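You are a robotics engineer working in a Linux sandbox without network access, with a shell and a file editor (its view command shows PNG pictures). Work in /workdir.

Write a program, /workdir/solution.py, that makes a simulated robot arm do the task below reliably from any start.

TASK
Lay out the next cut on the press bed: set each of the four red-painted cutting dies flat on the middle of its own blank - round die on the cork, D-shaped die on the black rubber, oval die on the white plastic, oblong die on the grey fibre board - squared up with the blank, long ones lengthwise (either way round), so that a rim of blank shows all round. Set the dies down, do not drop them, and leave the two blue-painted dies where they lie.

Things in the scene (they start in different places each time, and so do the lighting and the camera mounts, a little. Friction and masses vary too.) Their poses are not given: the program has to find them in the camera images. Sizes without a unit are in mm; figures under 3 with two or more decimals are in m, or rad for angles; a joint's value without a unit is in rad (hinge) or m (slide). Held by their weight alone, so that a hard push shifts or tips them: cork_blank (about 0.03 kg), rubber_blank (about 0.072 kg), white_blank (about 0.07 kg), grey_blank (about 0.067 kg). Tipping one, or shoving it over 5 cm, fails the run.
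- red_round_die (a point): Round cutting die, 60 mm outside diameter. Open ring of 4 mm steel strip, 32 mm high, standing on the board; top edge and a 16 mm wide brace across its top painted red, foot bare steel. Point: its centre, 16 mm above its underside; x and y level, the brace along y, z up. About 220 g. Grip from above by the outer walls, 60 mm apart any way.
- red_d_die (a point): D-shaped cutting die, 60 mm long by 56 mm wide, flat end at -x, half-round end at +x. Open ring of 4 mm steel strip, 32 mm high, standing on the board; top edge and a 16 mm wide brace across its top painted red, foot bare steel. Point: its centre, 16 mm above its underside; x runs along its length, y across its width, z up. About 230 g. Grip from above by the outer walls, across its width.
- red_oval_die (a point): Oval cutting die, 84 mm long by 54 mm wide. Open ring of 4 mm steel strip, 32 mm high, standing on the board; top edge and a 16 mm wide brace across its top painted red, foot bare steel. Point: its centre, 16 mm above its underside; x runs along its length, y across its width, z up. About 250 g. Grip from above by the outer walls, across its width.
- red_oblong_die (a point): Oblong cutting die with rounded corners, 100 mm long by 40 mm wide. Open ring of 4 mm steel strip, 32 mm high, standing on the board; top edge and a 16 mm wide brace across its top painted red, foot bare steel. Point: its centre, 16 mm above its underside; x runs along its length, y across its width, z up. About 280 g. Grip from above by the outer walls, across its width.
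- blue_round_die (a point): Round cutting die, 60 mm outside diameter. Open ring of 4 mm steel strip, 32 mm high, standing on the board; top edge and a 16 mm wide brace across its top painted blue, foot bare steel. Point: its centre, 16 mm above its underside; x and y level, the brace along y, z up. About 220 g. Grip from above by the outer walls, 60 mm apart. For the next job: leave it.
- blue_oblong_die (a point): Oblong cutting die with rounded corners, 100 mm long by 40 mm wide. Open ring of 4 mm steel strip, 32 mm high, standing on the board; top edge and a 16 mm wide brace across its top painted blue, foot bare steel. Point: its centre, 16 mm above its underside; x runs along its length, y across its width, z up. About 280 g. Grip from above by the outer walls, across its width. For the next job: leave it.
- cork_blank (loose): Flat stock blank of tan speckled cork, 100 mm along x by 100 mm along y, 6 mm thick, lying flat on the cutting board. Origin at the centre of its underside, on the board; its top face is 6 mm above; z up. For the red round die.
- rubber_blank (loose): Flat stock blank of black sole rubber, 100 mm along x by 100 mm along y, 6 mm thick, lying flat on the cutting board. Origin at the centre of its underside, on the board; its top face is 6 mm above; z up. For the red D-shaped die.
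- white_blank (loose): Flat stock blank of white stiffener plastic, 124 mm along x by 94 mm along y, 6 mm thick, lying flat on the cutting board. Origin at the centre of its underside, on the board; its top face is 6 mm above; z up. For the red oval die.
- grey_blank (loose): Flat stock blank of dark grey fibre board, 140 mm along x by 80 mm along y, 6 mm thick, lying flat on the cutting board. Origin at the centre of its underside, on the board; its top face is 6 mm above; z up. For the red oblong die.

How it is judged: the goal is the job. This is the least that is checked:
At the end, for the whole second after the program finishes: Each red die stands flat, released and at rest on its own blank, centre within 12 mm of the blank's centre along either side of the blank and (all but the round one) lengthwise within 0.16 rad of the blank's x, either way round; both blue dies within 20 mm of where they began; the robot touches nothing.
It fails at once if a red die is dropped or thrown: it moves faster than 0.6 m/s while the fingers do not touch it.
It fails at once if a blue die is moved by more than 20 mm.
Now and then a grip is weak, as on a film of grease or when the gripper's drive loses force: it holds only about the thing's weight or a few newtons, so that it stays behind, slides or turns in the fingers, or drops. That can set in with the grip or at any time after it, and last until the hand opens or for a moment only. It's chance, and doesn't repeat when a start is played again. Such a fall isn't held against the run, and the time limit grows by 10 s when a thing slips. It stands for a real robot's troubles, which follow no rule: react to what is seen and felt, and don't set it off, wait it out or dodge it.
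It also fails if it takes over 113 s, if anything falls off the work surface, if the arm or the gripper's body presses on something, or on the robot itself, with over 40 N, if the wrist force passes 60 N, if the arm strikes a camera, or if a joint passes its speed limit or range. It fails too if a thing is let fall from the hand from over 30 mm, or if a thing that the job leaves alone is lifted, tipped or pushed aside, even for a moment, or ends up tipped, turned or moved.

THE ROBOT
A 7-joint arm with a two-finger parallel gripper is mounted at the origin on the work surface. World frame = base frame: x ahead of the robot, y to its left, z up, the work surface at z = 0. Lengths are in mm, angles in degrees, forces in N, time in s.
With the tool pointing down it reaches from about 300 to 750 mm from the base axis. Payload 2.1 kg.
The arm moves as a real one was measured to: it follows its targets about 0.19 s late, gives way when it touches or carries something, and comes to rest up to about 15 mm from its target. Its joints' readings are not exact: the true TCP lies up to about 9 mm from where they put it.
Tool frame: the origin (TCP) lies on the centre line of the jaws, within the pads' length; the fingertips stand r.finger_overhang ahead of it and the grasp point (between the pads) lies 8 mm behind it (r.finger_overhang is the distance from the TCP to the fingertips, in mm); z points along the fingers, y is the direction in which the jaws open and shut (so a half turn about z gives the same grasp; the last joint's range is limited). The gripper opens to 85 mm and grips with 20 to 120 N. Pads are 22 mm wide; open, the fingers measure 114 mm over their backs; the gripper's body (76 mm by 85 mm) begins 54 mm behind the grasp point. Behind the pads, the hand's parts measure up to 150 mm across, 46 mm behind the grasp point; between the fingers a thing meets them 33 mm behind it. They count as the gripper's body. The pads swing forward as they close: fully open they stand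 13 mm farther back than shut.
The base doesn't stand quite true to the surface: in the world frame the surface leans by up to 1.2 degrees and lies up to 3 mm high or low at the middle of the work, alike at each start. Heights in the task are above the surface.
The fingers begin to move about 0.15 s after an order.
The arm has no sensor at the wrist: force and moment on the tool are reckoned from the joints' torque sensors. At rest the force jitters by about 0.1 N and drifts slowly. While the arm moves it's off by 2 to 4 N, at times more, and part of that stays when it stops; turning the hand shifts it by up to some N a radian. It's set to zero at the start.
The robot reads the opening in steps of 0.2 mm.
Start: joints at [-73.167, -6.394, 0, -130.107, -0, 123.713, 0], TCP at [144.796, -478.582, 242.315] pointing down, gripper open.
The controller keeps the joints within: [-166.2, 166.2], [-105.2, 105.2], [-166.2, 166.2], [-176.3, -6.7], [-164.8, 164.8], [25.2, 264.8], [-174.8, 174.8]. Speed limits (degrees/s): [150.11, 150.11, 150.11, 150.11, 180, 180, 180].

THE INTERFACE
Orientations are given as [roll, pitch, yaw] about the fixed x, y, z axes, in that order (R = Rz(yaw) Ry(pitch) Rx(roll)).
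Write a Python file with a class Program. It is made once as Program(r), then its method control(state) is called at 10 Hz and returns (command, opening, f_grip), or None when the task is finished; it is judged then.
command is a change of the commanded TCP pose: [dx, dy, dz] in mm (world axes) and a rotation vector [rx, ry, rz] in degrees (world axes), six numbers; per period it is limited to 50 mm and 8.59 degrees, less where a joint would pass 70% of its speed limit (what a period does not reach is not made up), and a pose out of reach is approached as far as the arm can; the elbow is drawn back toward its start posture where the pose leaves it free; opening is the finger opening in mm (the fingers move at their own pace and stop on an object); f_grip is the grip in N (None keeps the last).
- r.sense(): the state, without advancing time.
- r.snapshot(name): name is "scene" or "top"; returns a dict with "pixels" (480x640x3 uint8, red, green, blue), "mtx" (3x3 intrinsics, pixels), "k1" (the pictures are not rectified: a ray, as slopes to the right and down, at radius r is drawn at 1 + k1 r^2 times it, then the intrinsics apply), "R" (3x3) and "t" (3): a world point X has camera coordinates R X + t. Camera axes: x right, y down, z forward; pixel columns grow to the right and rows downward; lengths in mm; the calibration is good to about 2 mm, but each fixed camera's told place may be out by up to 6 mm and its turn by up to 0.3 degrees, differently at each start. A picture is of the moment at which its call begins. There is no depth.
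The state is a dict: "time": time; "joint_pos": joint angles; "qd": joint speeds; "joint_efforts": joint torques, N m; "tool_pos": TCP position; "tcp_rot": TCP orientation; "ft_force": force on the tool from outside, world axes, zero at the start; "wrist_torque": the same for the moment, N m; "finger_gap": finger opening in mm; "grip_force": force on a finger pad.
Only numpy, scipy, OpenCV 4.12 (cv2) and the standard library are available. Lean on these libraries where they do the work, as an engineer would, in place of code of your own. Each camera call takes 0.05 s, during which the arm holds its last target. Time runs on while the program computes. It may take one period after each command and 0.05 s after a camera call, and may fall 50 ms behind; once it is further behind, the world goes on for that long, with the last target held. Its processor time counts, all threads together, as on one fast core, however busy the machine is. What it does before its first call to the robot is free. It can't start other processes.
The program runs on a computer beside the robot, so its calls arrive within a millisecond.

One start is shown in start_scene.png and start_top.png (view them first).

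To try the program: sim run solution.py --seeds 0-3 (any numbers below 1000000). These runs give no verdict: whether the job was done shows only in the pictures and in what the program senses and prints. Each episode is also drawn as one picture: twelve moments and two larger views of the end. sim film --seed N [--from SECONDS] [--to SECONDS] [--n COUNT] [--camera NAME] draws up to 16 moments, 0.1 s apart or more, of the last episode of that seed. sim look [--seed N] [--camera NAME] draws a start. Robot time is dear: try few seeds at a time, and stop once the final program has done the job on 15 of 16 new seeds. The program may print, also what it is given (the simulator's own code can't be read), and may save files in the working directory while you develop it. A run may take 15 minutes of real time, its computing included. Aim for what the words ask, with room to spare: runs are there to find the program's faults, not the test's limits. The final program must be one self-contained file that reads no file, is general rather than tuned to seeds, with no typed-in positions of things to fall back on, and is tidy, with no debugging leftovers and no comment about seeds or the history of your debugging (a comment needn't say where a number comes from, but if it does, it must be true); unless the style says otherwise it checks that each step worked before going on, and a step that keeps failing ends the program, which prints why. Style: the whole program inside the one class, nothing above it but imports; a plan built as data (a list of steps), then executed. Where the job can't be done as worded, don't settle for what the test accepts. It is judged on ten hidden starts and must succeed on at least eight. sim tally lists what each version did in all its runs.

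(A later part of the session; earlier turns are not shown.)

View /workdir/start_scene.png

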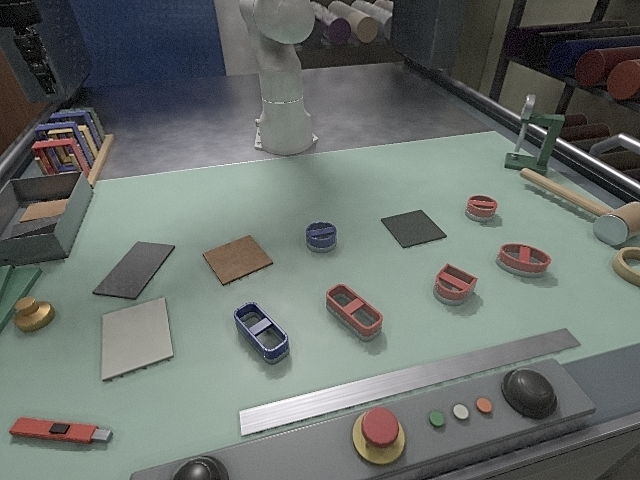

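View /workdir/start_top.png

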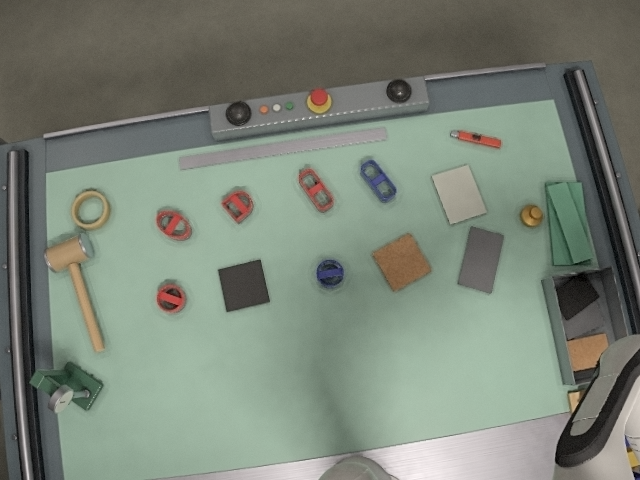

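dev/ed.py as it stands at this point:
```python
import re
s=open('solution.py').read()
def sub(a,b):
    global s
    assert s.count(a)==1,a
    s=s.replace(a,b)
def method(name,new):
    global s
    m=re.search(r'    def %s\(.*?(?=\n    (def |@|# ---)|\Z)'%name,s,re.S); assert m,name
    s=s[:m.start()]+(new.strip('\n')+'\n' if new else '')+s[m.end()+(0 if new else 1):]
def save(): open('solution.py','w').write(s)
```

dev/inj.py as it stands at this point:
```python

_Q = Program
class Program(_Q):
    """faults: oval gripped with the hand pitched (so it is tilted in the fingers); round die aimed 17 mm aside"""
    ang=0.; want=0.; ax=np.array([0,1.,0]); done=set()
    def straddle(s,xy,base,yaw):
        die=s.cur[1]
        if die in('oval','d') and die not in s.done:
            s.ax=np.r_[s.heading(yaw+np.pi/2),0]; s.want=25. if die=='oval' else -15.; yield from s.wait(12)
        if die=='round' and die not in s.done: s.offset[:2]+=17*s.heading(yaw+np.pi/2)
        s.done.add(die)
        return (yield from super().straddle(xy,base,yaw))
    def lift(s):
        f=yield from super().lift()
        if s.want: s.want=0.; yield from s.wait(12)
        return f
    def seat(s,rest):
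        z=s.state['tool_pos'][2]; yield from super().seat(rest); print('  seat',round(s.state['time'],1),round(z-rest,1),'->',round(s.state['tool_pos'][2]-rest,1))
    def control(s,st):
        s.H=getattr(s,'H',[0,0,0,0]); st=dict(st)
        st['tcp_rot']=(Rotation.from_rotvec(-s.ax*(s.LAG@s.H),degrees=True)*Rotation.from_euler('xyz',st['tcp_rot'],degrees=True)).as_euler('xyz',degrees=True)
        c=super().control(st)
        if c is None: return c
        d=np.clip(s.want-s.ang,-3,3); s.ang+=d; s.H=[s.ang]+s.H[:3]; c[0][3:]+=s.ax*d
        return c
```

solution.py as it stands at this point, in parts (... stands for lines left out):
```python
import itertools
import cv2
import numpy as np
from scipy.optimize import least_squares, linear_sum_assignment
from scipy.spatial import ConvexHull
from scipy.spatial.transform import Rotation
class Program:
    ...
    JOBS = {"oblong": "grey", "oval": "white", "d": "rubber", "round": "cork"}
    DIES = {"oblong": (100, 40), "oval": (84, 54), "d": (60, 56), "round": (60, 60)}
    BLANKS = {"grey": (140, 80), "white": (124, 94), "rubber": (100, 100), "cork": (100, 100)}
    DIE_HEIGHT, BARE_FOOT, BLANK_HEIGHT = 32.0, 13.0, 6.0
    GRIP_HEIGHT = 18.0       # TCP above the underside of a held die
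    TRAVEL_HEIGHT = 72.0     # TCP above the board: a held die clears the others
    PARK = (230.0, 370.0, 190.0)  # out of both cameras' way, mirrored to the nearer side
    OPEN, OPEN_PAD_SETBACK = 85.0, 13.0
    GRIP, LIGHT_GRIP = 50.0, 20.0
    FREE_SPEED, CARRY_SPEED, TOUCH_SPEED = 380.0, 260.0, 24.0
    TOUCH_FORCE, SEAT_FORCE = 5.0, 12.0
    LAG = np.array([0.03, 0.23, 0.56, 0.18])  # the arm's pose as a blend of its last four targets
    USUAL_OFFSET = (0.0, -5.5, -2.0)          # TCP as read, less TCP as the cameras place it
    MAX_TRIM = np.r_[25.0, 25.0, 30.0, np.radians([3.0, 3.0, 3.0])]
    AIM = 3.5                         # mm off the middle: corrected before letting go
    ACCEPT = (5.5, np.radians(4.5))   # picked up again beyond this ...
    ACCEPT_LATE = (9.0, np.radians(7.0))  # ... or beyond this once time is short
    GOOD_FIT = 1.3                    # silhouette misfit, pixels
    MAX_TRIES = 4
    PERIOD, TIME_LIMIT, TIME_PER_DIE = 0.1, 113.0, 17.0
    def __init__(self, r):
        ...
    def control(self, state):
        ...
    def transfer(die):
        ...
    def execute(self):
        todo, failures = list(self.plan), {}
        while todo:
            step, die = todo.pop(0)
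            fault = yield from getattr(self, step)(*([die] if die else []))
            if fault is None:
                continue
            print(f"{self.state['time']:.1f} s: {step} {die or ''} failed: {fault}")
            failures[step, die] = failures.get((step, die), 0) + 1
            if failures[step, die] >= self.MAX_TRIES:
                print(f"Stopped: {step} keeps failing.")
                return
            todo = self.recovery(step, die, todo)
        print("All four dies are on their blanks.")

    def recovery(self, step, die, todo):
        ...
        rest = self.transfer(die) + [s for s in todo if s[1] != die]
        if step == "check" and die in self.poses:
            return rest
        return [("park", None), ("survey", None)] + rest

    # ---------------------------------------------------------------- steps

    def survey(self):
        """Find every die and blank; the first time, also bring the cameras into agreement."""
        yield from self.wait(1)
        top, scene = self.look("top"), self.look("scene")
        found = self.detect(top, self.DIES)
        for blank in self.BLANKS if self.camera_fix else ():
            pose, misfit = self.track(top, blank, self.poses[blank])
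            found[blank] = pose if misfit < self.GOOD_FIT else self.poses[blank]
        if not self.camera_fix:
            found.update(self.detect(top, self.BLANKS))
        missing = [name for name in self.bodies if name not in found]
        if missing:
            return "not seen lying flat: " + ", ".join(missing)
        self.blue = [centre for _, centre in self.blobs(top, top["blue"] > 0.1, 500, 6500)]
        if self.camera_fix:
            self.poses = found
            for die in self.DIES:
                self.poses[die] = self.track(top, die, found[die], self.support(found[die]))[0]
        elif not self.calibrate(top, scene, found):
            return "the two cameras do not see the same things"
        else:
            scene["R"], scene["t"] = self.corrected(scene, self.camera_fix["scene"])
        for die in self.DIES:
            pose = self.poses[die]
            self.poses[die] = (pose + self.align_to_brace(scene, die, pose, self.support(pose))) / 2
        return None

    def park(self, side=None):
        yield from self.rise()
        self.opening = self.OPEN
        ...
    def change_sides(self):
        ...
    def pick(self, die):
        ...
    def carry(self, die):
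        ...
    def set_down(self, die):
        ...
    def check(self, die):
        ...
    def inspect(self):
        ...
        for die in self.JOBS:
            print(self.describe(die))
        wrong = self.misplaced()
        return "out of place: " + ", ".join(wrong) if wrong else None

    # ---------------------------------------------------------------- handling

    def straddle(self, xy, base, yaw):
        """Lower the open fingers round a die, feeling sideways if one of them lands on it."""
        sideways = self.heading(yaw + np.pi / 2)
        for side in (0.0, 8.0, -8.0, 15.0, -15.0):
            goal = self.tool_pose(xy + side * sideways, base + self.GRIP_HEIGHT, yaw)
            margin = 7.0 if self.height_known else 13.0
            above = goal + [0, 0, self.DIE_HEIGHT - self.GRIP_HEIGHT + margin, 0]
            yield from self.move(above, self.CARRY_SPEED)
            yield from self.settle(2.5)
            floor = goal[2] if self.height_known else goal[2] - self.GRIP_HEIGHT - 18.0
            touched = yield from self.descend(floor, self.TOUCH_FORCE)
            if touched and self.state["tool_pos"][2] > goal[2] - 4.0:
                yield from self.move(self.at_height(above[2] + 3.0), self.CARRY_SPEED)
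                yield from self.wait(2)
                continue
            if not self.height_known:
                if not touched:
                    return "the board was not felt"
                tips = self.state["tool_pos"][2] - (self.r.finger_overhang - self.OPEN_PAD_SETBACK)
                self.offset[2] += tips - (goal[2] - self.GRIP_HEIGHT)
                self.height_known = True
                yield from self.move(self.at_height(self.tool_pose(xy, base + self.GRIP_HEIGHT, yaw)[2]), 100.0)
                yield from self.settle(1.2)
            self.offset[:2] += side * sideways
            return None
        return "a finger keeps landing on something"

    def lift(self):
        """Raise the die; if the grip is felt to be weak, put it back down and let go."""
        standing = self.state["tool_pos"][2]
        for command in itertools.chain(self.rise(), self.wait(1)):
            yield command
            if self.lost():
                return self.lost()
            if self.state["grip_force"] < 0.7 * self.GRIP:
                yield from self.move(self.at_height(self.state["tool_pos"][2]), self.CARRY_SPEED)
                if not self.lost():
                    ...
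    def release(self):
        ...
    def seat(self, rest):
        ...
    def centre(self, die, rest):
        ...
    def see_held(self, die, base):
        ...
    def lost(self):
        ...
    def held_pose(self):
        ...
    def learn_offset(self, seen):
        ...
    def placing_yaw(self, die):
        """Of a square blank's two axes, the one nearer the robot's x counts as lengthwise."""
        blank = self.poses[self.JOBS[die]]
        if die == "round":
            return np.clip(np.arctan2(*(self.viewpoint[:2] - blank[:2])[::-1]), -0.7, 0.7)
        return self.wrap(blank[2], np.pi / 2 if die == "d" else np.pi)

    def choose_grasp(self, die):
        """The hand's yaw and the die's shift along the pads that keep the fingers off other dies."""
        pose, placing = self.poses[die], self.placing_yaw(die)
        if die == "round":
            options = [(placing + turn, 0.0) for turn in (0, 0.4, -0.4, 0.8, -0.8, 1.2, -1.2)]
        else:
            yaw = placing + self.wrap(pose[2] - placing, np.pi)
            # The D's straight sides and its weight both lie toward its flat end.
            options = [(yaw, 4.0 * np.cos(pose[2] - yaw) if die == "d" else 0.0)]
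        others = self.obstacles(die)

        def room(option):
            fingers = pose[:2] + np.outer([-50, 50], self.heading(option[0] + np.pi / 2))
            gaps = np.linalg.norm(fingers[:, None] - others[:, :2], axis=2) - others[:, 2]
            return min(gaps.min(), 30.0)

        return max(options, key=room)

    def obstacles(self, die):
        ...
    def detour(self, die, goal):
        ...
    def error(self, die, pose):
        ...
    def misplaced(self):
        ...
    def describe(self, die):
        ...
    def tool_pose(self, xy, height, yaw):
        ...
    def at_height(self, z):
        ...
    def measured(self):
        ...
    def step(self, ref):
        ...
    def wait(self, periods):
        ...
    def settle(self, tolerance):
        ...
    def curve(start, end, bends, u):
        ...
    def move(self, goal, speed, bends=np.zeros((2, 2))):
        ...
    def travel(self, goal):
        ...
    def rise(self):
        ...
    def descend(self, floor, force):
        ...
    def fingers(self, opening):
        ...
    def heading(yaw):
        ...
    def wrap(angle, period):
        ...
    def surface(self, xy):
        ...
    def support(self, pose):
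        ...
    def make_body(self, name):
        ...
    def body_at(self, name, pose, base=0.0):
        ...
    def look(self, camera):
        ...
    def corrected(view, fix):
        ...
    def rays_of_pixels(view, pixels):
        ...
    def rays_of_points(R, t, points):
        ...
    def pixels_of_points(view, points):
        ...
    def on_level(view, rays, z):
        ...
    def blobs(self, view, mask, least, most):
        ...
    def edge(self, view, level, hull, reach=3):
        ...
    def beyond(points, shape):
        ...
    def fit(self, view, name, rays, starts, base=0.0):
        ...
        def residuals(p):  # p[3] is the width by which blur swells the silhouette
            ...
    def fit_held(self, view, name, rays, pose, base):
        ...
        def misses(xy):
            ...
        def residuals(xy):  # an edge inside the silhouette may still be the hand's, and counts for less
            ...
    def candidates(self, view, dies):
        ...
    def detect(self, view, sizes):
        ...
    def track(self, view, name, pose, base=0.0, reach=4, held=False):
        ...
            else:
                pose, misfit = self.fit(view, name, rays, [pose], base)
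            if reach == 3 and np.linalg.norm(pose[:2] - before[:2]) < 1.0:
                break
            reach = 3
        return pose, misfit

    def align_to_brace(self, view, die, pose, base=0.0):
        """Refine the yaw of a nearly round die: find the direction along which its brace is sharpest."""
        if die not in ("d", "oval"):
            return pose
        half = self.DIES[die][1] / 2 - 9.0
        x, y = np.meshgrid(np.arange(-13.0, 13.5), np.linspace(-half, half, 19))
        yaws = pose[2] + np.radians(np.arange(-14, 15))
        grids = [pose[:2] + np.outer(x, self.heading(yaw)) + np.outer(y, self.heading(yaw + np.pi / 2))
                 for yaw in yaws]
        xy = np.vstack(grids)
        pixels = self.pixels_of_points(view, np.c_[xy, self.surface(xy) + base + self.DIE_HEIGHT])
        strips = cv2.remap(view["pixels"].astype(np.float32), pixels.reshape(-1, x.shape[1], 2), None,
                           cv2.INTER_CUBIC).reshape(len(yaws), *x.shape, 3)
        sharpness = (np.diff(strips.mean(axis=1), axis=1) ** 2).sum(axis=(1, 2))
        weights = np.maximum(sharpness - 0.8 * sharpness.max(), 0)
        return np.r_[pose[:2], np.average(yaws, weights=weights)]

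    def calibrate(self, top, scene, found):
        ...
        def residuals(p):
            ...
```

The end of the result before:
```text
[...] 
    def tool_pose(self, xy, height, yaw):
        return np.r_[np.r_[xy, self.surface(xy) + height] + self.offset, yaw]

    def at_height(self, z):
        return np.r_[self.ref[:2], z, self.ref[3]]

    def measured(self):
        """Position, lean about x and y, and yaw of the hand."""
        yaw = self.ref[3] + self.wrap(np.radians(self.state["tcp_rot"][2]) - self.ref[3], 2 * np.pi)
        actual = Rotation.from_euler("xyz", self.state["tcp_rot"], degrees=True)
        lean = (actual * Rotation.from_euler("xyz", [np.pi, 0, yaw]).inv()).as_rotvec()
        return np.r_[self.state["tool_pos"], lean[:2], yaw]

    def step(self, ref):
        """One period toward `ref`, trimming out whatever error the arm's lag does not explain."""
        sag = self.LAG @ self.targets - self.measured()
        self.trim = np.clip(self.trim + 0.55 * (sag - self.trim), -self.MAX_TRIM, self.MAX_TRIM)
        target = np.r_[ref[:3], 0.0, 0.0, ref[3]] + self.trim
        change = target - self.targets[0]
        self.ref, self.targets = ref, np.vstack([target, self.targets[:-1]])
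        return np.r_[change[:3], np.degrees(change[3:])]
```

```bash
cd /workdir; python3 - <<'E'
import pickle,numpy as np
d=pickle.load(open('runs/r8796066362.pkl','rb'))
for cur,st,ref,o in d['log']:
    t=st['time']
    if any(a<=t<=a+.85 for a in(56.3,58.6,60.5,62.7)): print('%.1f Fz %.1f  tau.along %.2f'%(t,st['ft_force'][2],st['wrist_torque'][:2]@[np.cos(ref[3]),np.sin(ref[3])]))
E
cat > dev/e7.py <<'E'
from ed import *
method("straddle",'''
    def straddle(self, xy, base, yaw):
        """Lower the open fingers round a die; if one lands on it, shift that way and try again.

        The first time, the fingers go on down to the board to learn its height.
        """
        for _ in range(self.MAX_TRIES):
            goal = self.tool_pose(xy, base + self.GRIP_HEIGHT, yaw)
            board = goal[2] - self.GRIP_HEIGHT
            above = board + self.DIE_HEIGHT + (7.0 if self.height_known else 13.0)
            yield from self.move(np.r_[goal[:2], above, yaw], self.CARRY_SPEED)
            yield from self.settle(2.5)
            moment = self.state["wrist_torque"][:2]
            touched = yield from self.descend(goal[2] if self.height_known else board - 18.0, self.TOUCH_FORCE)
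            if not touched or self.state["tool_pos"][2] < goal[2] - 4.0:
                break
            side = np.sign((self.state["wrist_torque"][:2] - moment) @ self.heading(yaw))
            self.offset[:2] += 9.0 * side * self.heading(yaw + np.pi / 2)
            yield from self.move(self.at_height(above + 8.0), self.CARRY_SPEED)
            yield from self.settle(2.5)
        else:
            return "a finger keeps landing on something"
        if not self.height_known:
            if not touched:
                return "the board was not felt"
            tips = self.state["tool_pos"][2] - (self.r.finger_overhang - self.OPEN_PAD_SETBACK)
            self.offset[2] += tips - board
            self.height_known = True
            yield from self.move(self.tool_pose(xy, base + self.GRIP_HEIGHT, yaw), self.CARRY_SPEED)
            yield from self.settle(1.2)
        return None
''')
method("survey",'''
    def survey(self):
        """Find every die and blank; the first time, also bring the cameras into agreement."""
        yield from self.wait(1)
        top, scene = self.look("top"), self.look("scene")
        first = not self.camera_fix
        found = self.detect(top, self.DIES)
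        found.update(self.detect(top, self.BLANKS) if first else self.follow_blanks(top))
        missing = [name for name in self.bodies if name not in found]
        if missing:
            return "not seen lying flat: " + ", ".join(missing)
        self.blue = [centre for _, centre in self.blobs(top, top["blue"] > 0.1, 500, 6500)]
        if first:
            if not self.calibrate(top, scene, found):
                return "the two cameras do not see the same things"
            scene["R"], scene["t"] = self.corrected(scene, self.camera_fix["scene"])
        else:
            self.poses = found
            for die in self.DIES:
                self.poses[die] = self.track(top, die, found[die], self.support(found[die]))[0]
        for die in self.DIES:
            pose = self.poses[die]
            self.poses[die] = (pose + self.align_to_brace(scene, die, pose, self.support(pose))) / 2
        return None
''')
sub("    def align_to_brace(",'''    def follow_blanks(self, view):
        """The blanks' poses now; one whose outline is hidden keeps the pose it was last seen in."""
        fits = {blank: self.track(view, blank, self.poses[blank]) for blank in self.BLANKS}
        return {blank: pose if misfit < self.GOOD_FIT else self.poses[blank]
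                for blank, (pose, misfit) in fits.items()}

    def align_to_brace(''')
sub('''"""The hand's yaw and the die's shift along the pads that keep the fingers off other dies."""''','''"""The hand's yaw and the die's shift along the pads; a round die is taken where there is room."""''')
sub('''        """Of a square blank's two axes, the one nearer the robot's x counts as lengthwise."""''','''        """The hand's yaw over a die's blank.

        A round die is shown to the scene camera between the fingers. Of the square rubber's two
        axes, the one nearer the robot's x counts as lengthwise.
        """''')
sub('''            print(f"{self.state['time']:.1f} s: {step} {die or ''} failed: {fault}")''','''            label = f"{step} ({die} die)" if die else step
            print(f"{self.state['time']:.1f} s: {label} failed: {fault}")''')
sub('Stopped: {step} keeps failing.','Stopped: {label} keeps failing.')
save()
E
python3 dev/e7.py; sed -i "s/if die in('oval','d') and die not in s.done:/if False:/; s/if die=='round' and die not in s.done: s.offset\[:2\]+=17/if die in('round','oval') and die not in s.done: s.offset[:2]+=(17 if die=='round' else -21)/" dev/inj.py; cat solution.py dev/tail.py dev/inj.py > dev/f1.py; sim run dev/f1.py --seeds 16
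```

```text
56.3 Fz 0.7  tau.along 0.18
56.4 Fz 0.5  tau.along 0.31
56.5 Fz 0.5  tau.along 0.39
56.6 Fz 0.4  tau.along 0.37
56.7 Fz 0.7  tau.along 0.32
56.8 Fz 0.9  tau.along 0.23
56.9 Fz 3.7  tau.along 0.17
57.0 Fz 6.4  tau.along 0.47
57.1 Fz 8.2  tau.along 0.57
58.6 Fz 0.5  tau.along -0.05
58.7 Fz 0.7  tau.along 0.05
58.8 Fz 0.4  tau.along -0.01
58.9 Fz 0.3  tau.along -0.13
59.0 Fz 0.1  tau.along 0.23
59.1 Fz 1.1  tau.along 0.10
59.2 Fz 18.6  tau.along 0.21
59.3 Fz 5.3  tau.along 0.43
59.4 Fz -0.0  tau.along 0.31
60.5 Fz 0.6  tau.along 0.25
60.6 Fz 1.0  tau.along 0.22
60.7 Fz 1.1  tau.along 0.42
60.8 Fz 0.3  tau.along 0.47
60.9 Fz -0.9  tau.along 0.36
61.0 Fz 2.8  tau.along 0.55
61.1 Fz 6.8  tau.along 0.45
61.2 Fz 6.3  tau.along 0.55
61.3 Fz 2.7  tau.along 0.58
62.7 Fz 0.0  tau.along 0.16
62.8 Fz 0.1  tau.along 0.09
62.9 Fz 0.2  tau.along 0.21
63.0 Fz 0.8  tau.along 0.15
63.1 Fz 1.4  tau.along 0.07
63.2 Fz 3.7  tau.along -0.03
63.3 Fz 6.0  tau.along 0.21
63.4 Fz 7.5  tau.along 0.39
63.5 Fz 3.3  tau.along 0.23
seed 16: ran (57.71 s, 0.81 s of it while the program computed)
  peaks (forces smoothed over 0.04 s; joint_speed as a share of its limit): {'wrist_N': 12.97, 'joint_speed': 0.41}
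  printed:
      15.2 ('check', 'oblong') seen-guess [-1.2 -0.3] err [-0.2  1.1] -0.2 fit 0.76 dz  gh 18.9 off [-0.2 -8.3 -0.9]
      31.4 ('check', 'oval') seen-guess [ 4.2 -5.8] err [0.6 0.8] 2.0 fit 0.32 dz  gh 19.0 off [  4.2 -11.5  -0.9]
      43.4 ('check', 'd') seen-guess [ 0.4 -4.4] err [-0.3 -0.9] 4.6 fit 0.59 dz  gh 17.9 off [ 4.7 -9.4 -0.9]
      53.7 ('check', 'round') seen-guess [-4.6  9.2] err [-1.3  0.7] 0.0 fit 0.75 dz  gh 18.8 off [ 1.5  3.4 -0.9]
    oblong die: 1.3 mm and 0.6 degrees off
    oval die: 2.4 mm and 1.6 degrees off
    d die: 2.4 mm and 0.2 degrees off
    round die: 1.0 mm and 0.0 degrees off
    All four dies are on their blanks.
    end 56.0 /workdir/runs/r9409018667.pkl plane [-1.1 -2.6 -5.4]
seed 16 drawn, picture: /workdir/pics/film_31_16.png
1 run
```

```bash
cd /workdir; cat > dev/e8.py <<'E'
from ed import *
sub("if one lands on it, shift that way and try again.","if one lands on it, try to either side.")
sub('''        for _ in range(self.MAX_TRIES):
            goal = self.tool_pose(xy, base + self.GRIP_HEIGHT, yaw)
''','''        for side in (0.0, 10.0, -10.0, 19.0, -19.0):
            shift = side * self.heading(yaw + np.pi / 2)
            goal = self.tool_pose(xy + shift, base + self.GRIP_HEIGHT, yaw)
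''')
sub('''            moment = self.state["wrist_torque"][:2]\n''','')
sub('''            side = np.sign((self.state["wrist_torque"][:2] - moment) @ self.heading(yaw))
            self.offset[:2] += 9.0 * side * self.heading(yaw + np.pi / 2)
''','')
sub('''landing on something"
''','''landing on something"
        self.offset[:2] += shift
''')
save()
E
python3 dev/e8.py; sed -i "s/(17 if die=='round' else -21)/(19 if die=='round' else -21)/" dev/inj.py; cat solution.py dev/tail.py dev/inj.py > dev/f1.py; sim run dev/f1.py --seeds 16; python3 -m pyflakes solution.py; awk 'length>118' solution.py; sim run solution.py --seeds 100-107
```

```text
seed 16: ran (64.09 s, 1.09 s of it while the program computed)
  peaks (forces smoothed over 0.04 s; joint_speed as a share of its limit): {'wrist_N': 13.68, 'joint_speed': 0.41}
  printed:
      15.7 ('check', 'oblong') seen-guess [-1.5 -0.2] err [-0.3  1. ] 0.1 fit 0.79 dz  gh 18.9 off [-0.2 -8.3 -0.9]
      31.8 ('check', 'oval') seen-guess [ 3.9 -5.4] err [0.2 0.2] 1.0 fit 0.29 dz  gh 19.0 off [  3.7 -11.   -0.9]
      43.7 ('check', 'd') seen-guess [ 0.2 -4.4] err [-1.5 -0.3] 5.5 fit 0.57 dz  gh 17.8 off [ 4.1 -9.2 -0.9]
      60.2 ('check', 'round') seen-guess [-2.3  4.1] err [-1.   0.6] 0.0 fit 0.77 dz  gh 18.9 off [ 2.2 -2.2 -0.9]
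    oblong die: 1.1 mm and 0.5 degrees off
    oval die: 2.4 mm and 1.0 degrees off
    d die: 2.4 mm and 0.2 degrees off
    round die: 0.8 mm and 0.0 degrees off
    All four dies are on their blanks.
    end 62.5 /workdir/runs/r9681300240.pkl plane [-1.1 -2.6 -5.4]
seed 16 drawn, picture: /workdir/pics/film_32_16.png
1 run
seed 100: ran (59.39 s, 1.29 s of it while the program computed)
  peaks (forces smoothed over 0.04 s; joint_speed as a share of its limit): {'wrist_N': 10.33, 'joint_speed': 0.44}
  printed:
    31.8 s: pick (d die) failed: the grip was weak
    oblong die: 1.8 mm and 0.2 degrees off
    oval die: 0.6 mm and 0.1 degrees off
    d die: 1.9 mm and 1.4 degrees off
    round die: 0.2 mm and 0.0 degrees off
    All four dies are on their blanks.
seed 101: ran (54.89 s, 1.19 s of it while the program computed)
  peaks (forces smoothed over 0.04 s; joint_speed as a share of its limit): {'wrist_N': 11.32, 'joint_speed': 0.43}
  printed:
    oblong die: 2.6 mm and 0.1 degrees off
    oval die: 1.2 mm and 1.2 degrees off
    d die: 1.3 mm and 0.1 degrees off
    round die: 0.3 mm and 0.0 degrees off
    All four dies are on their blanks.
seed 102: ran (54.56 s, 1.06 s of it while the program computed)
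  peaks (forces smoothed over 0.04 s; joint_speed as a share of its limit): {'wrist_N': 13.38, 'joint_speed': 0.43}
  printed:
    oblong die: 2.7 mm and 0.2 degrees off
    oval die: 1.6 mm and 0.7 degrees off
    d die: 1.8 mm and 0.5 degrees off
    round die: 0.0 mm and 0.0 degrees off
    All four dies are on their blanks.
seed 103: ran (57.52 s, 1.42 s of it while the program computed)
  peaks (forces smoothed over 0.04 s; joint_speed as a share of its limit): {'wrist_N': 11.58, 'joint_speed': 0.46}
  printed:
    oblong die: 2.1 mm and 0.2 degrees off
    oval die: 1.5 mm and 0.4 degrees off
    d die: 0.5 mm and 1.3 degrees off
    round die: 1.6 mm and 0.0 degrees off
    All four dies are on their blanks.
seed 104: ran (54.67 s, 0.97 s of it while the program computed)
  peaks (forces smoothed over 0.04 s; joint_speed as a share of its limit): {'wrist_N': 11.09, 'joint_speed': 0.44}
  printed:
    oblong die: 0.8 mm and 0.3 degrees off
    oval die: 0.3 mm and 1.1 degrees off
    d die: 0.5 mm and 0.1 degrees off
    round die: 1.2 mm and 0.0 degrees off
    All four dies are on their blanks.
seed 105: ran (63.26 s, 1.56 s of it while the program computed)
  peaks (forces smoothed over 0.04 s; joint_speed as a share of its limit): {'wrist_N': 10.03, 'joint_speed': 0.41}
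  printed:
    oblong die: 1.8 mm and 0.2 degrees off
    oval die: 3.6 mm and 3.1 degrees off
    d die: 5.4 mm and 1.2 degrees off
    round die: 5.1 mm and 0.0 degrees off
    All four dies are on their blanks.
seed 106: ran (62.09 s, 1.09 s of it while the program computed)
  peaks (forces smoothed over 0.04 s; joint_speed as a share of its limit): {'wrist_N': 9.77, 'joint_speed': 0.33}
  printed:
    oblong die: 2.5 mm and 0.0 degrees off
    oval die: 0.4 mm and 1.1 degrees off
    d die: 2.0 mm and 0.2 degrees off
    round die: 2.0 mm and 0.0 degrees off
    All four dies are on their blanks.
seed 107: ran (57.97 s, 0.77 s of it while the program computed)
  peaks (forces smoothed over 0.04 s; joint_speed as a share of its limit): {'wrist_N': 11.27, 'joint_speed': 0.45}
  printed:
    oblong die: 3.1 mm and 0.0 degrees off
    oval die: 0.7 mm and 0.9 degrees off
    d die: 3.5 mm and 0.5 degrees off
    round die: 0.9 mm and 0.0 degrees off
    All four dies are on their blanks.
seed 100 drawn, picture: /workdir/pics/film_40_100.png
seed 101 drawn, picture: /workdir/pics/film_40_101.png
seed 102 drawn, picture: /workdir/pics/film_40_102.png
seed 103 drawn, picture: /workdir/pics/film_40_103.png
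seed 104 drawn, picture: /workdir/pics/film_40_104.png
seed 105 drawn, picture: /workdir/pics/film_40_105.png
seed 106 drawn, picture: /workdir/pics/film_40_106.png
seed 107 drawn, picture: /workdir/pics/film_40_107.png
8 run
```

```bash
cd /workdir; sim run solution.py --seeds 108-115 | grep -v drawn; sim tally | tail -2; python3 - <<'E'
import cv2,glob,numpy as np
T=[]
for s in range(100,116):
    im=cv2.imread(sorted(glob.glob(f'pics/film_*_{s}.png'))[-1])[675:,:600][110:340,80:540].copy()
    cv2.putText(im,str(s),(4,222),0,.6,(0,0,0),2); T.append(cv2.resize(im,None,fx=1.08,fy=1.08,interpolation=cv2.INTER_CUBIC))
cv2.imwrite('dev/z.png',np.vstack([np.hstack(T[i:i+4]) for i in range(0,16,4)]))
E
```

View /workdir/dev/z.png

```text
seed 108: ran (64.12 s, 1.52 s of it while the program computed)
  peaks (forces smoothed over 0.04 s; joint_speed as a share of its limit): {'wrist_N': 11.64, 'joint_speed': 0.39}
  printed:
    45.5 s: pick (round die) failed: the grip was weak
    oblong die: 1.5 mm and 0.3 degrees off
    oval die: 2.6 mm and 1.8 degrees off
    d die: 1.4 mm and 0.5 degrees off
    round die: 2.3 mm and 0.0 degrees off
    All four dies are on their blanks.
seed 109: ran (56.55 s, 1.25 s of it while the program computed)
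  peaks (forces smoothed over 0.04 s; joint_speed as a share of its limit): {'wrist_N': 12.13, 'joint_speed': 0.55}
  printed:
    oblong die: 2.6 mm and 0.3 degrees off
    oval die: 2.7 mm and 0.5 degrees off
    d die: 1.7 mm and 1.1 degrees off
    round die: 2.8 mm and 0.0 degrees off
    All four dies are on their blanks.
seed 110: ran (55.55 s, 1.15 s of it while the program computed)
  peaks (forces smoothed over 0.04 s; joint_speed as a share of its limit): {'wrist_N': 11.84, 'joint_speed': 0.43}
  printed:
    oblong die: 2.5 mm and 0.8 degrees off
    oval die: 2.3 mm and 1.2 degrees off
    d die: 0.0 mm and 0.1 degrees off
    round die: 1.6 mm and 0.0 degrees off
    All four dies are on their blanks.
seed 111: ran (65.98 s, 1.48 s of it while the program computed)
  peaks (forces smoothed over 0.04 s; joint_speed as a share of its limit): {'wrist_N': 10.44, 'joint_speed': 0.42}
  printed:
    33.7 s: pick (d die) failed: the grip was weak
    oblong die: 3.0 mm and 0.5 degrees off
    oval die: 1.3 mm and 0.8 degrees off
    d die: 2.5 mm and 0.7 degrees off
    round die: 1.1 mm and 0.0 degrees off
    All four dies are on their blanks.
seed 112: ran (63.13 s, 0.83 s of it while the program computed)
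  peaks (forces smoothed over 0.04 s; joint_speed as a share of its limit): {'wrist_N': 24.04, 'joint_speed': 0.39}
  printed:
    17.6 s: check (oblong die) failed: oblong die: 8.4 mm and 1.2 degrees off
    oblong die: 2.0 mm and 1.3 degrees off
    oval die: 2.0 mm and 0.4 degrees off
    d die: 0.2 mm and 1.0 degrees off
    round die: 0.8 mm and 0.0 degrees off
    All four dies are on their blanks.
seed 113: ran (53.21 s, 1.11 s of it while the program computed)
  peaks (forces smoothed over 0.04 s; joint_speed as a share of its limit): {'wrist_N': 11.9, 'joint_speed': 0.43}
  printed:
    oblong die: 3.5 mm and 0.1 degrees off
    oval die: 0.6 mm and 0.4 degrees off
    d die: 2.2 mm and 1.1 degrees off
    round die: 1.0 mm and 0.0 degrees off
    All four dies are on their blanks.
seed 114: ran (73.6 s, 1.2 s of it while the program computed)
  peaks (forces smoothed over 0.04 s; joint_speed as a share of its limit): {'wrist_N': 10.94, 'joint_speed': 0.35}
  printed:
    oblong die: 1.1 mm and 0.3 degrees off
    oval die: 2.9 mm and 1.7 degrees off
    d die: 2.5 mm and 2.0 degrees off
    round die: 3.8 mm and 0.0 degrees off
    All four dies are on their blanks.
seed 115: ran (75.78 s, 1.43 s of it while the program computed)
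  peaks (forces smoothed over 0.04 s; joint_speed as a share of its limit): {'wrist_N': 11.79, 'joint_speed': 0.41}
  printed:
    21.6 s: pick (oval die) failed: the grip was weak
    oblong die: 6.0 mm and 0.7 degrees off
    oval die: 1.7 mm and 0.1 degrees off
    d die: 1.3 mm and 1.5 degrees off
    round die: 1.7 mm and 0.0 degrees off
    60.8 s: inspect failed: out of place: oblong
    oblong die: 5.0 mm and 0.0 degrees off
    oval die: 1.6 mm and 0.6 degrees off
    d die: 1.3 mm and 1.9 degrees off
    round die: 1.7 mm and 0.0 degrees off
    All four dies are on their blanks.
8 run
version 10, dev/f1.py: 1 runs, on seeds 16; peak wrist force 14 N, highest fall 0 mm, largest shift of a thing to be left alone 0 mm
version 11, solution.py as it stands: 16 runs, on seeds 100-115; peak wrist force 24 N, highest fall 0 mm, largest shift of a thing to be left alone 0 mm
```

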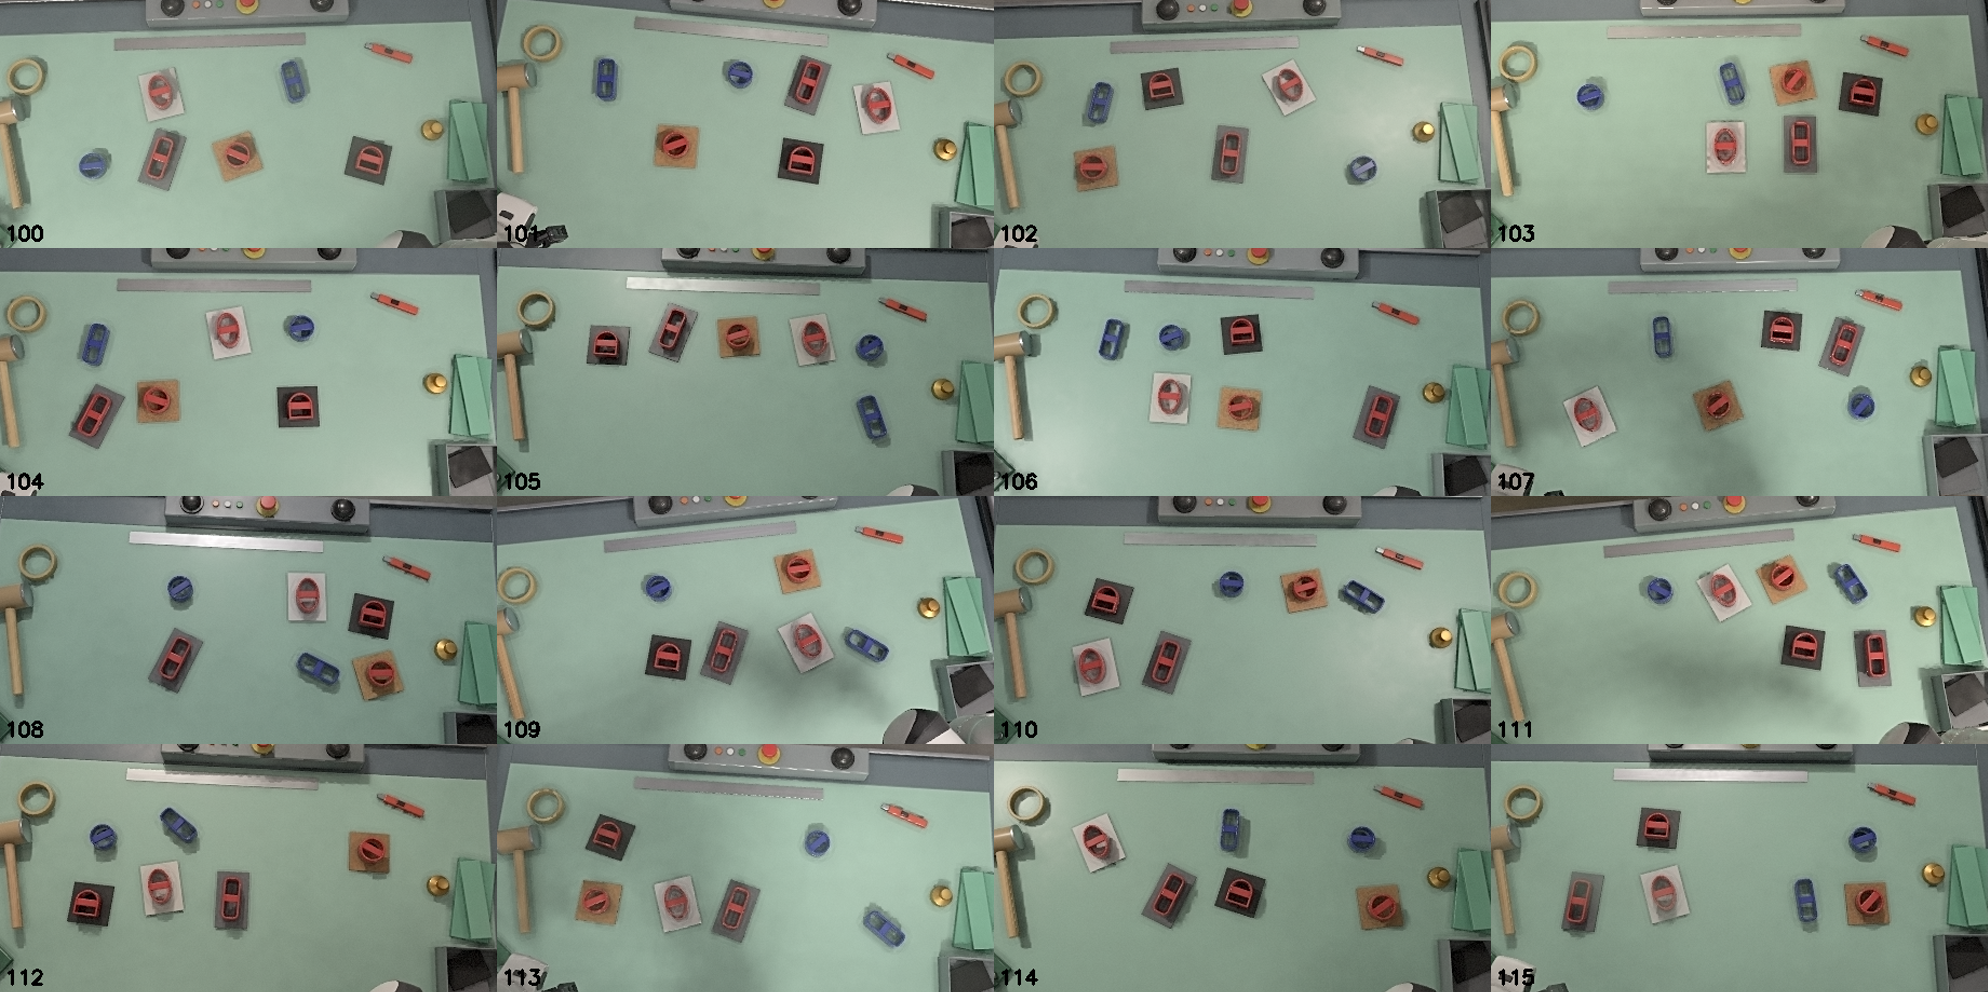

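```bash
cd /workdir; sim film --seed 112 --from 9 --to 17.5 --n 16 --camera scene; grep -n -i "seed\|open(\|pickle" solution.py; head -8 solution.py; wc -l solution.py
```

```text
picture: /workdir/pics/part_1_112.png
import itertools

import cv2
import numpy as np
from scipy.optimize import least_squares, linear_sum_assignment
from scipy.spatial import ConvexHull
from scipy.spatial.transform import Rotation

738 solution.py
```

View /workdir/pics/part_1_112.png

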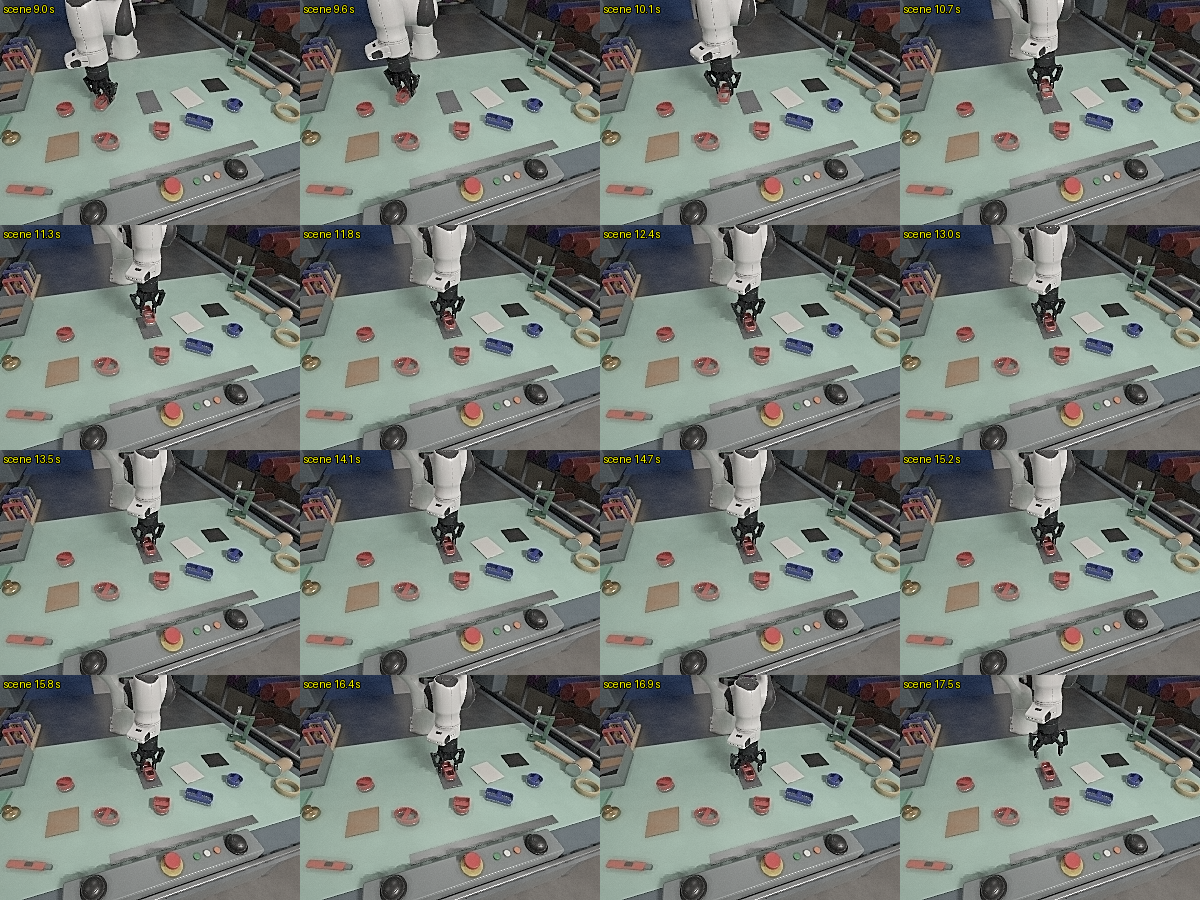

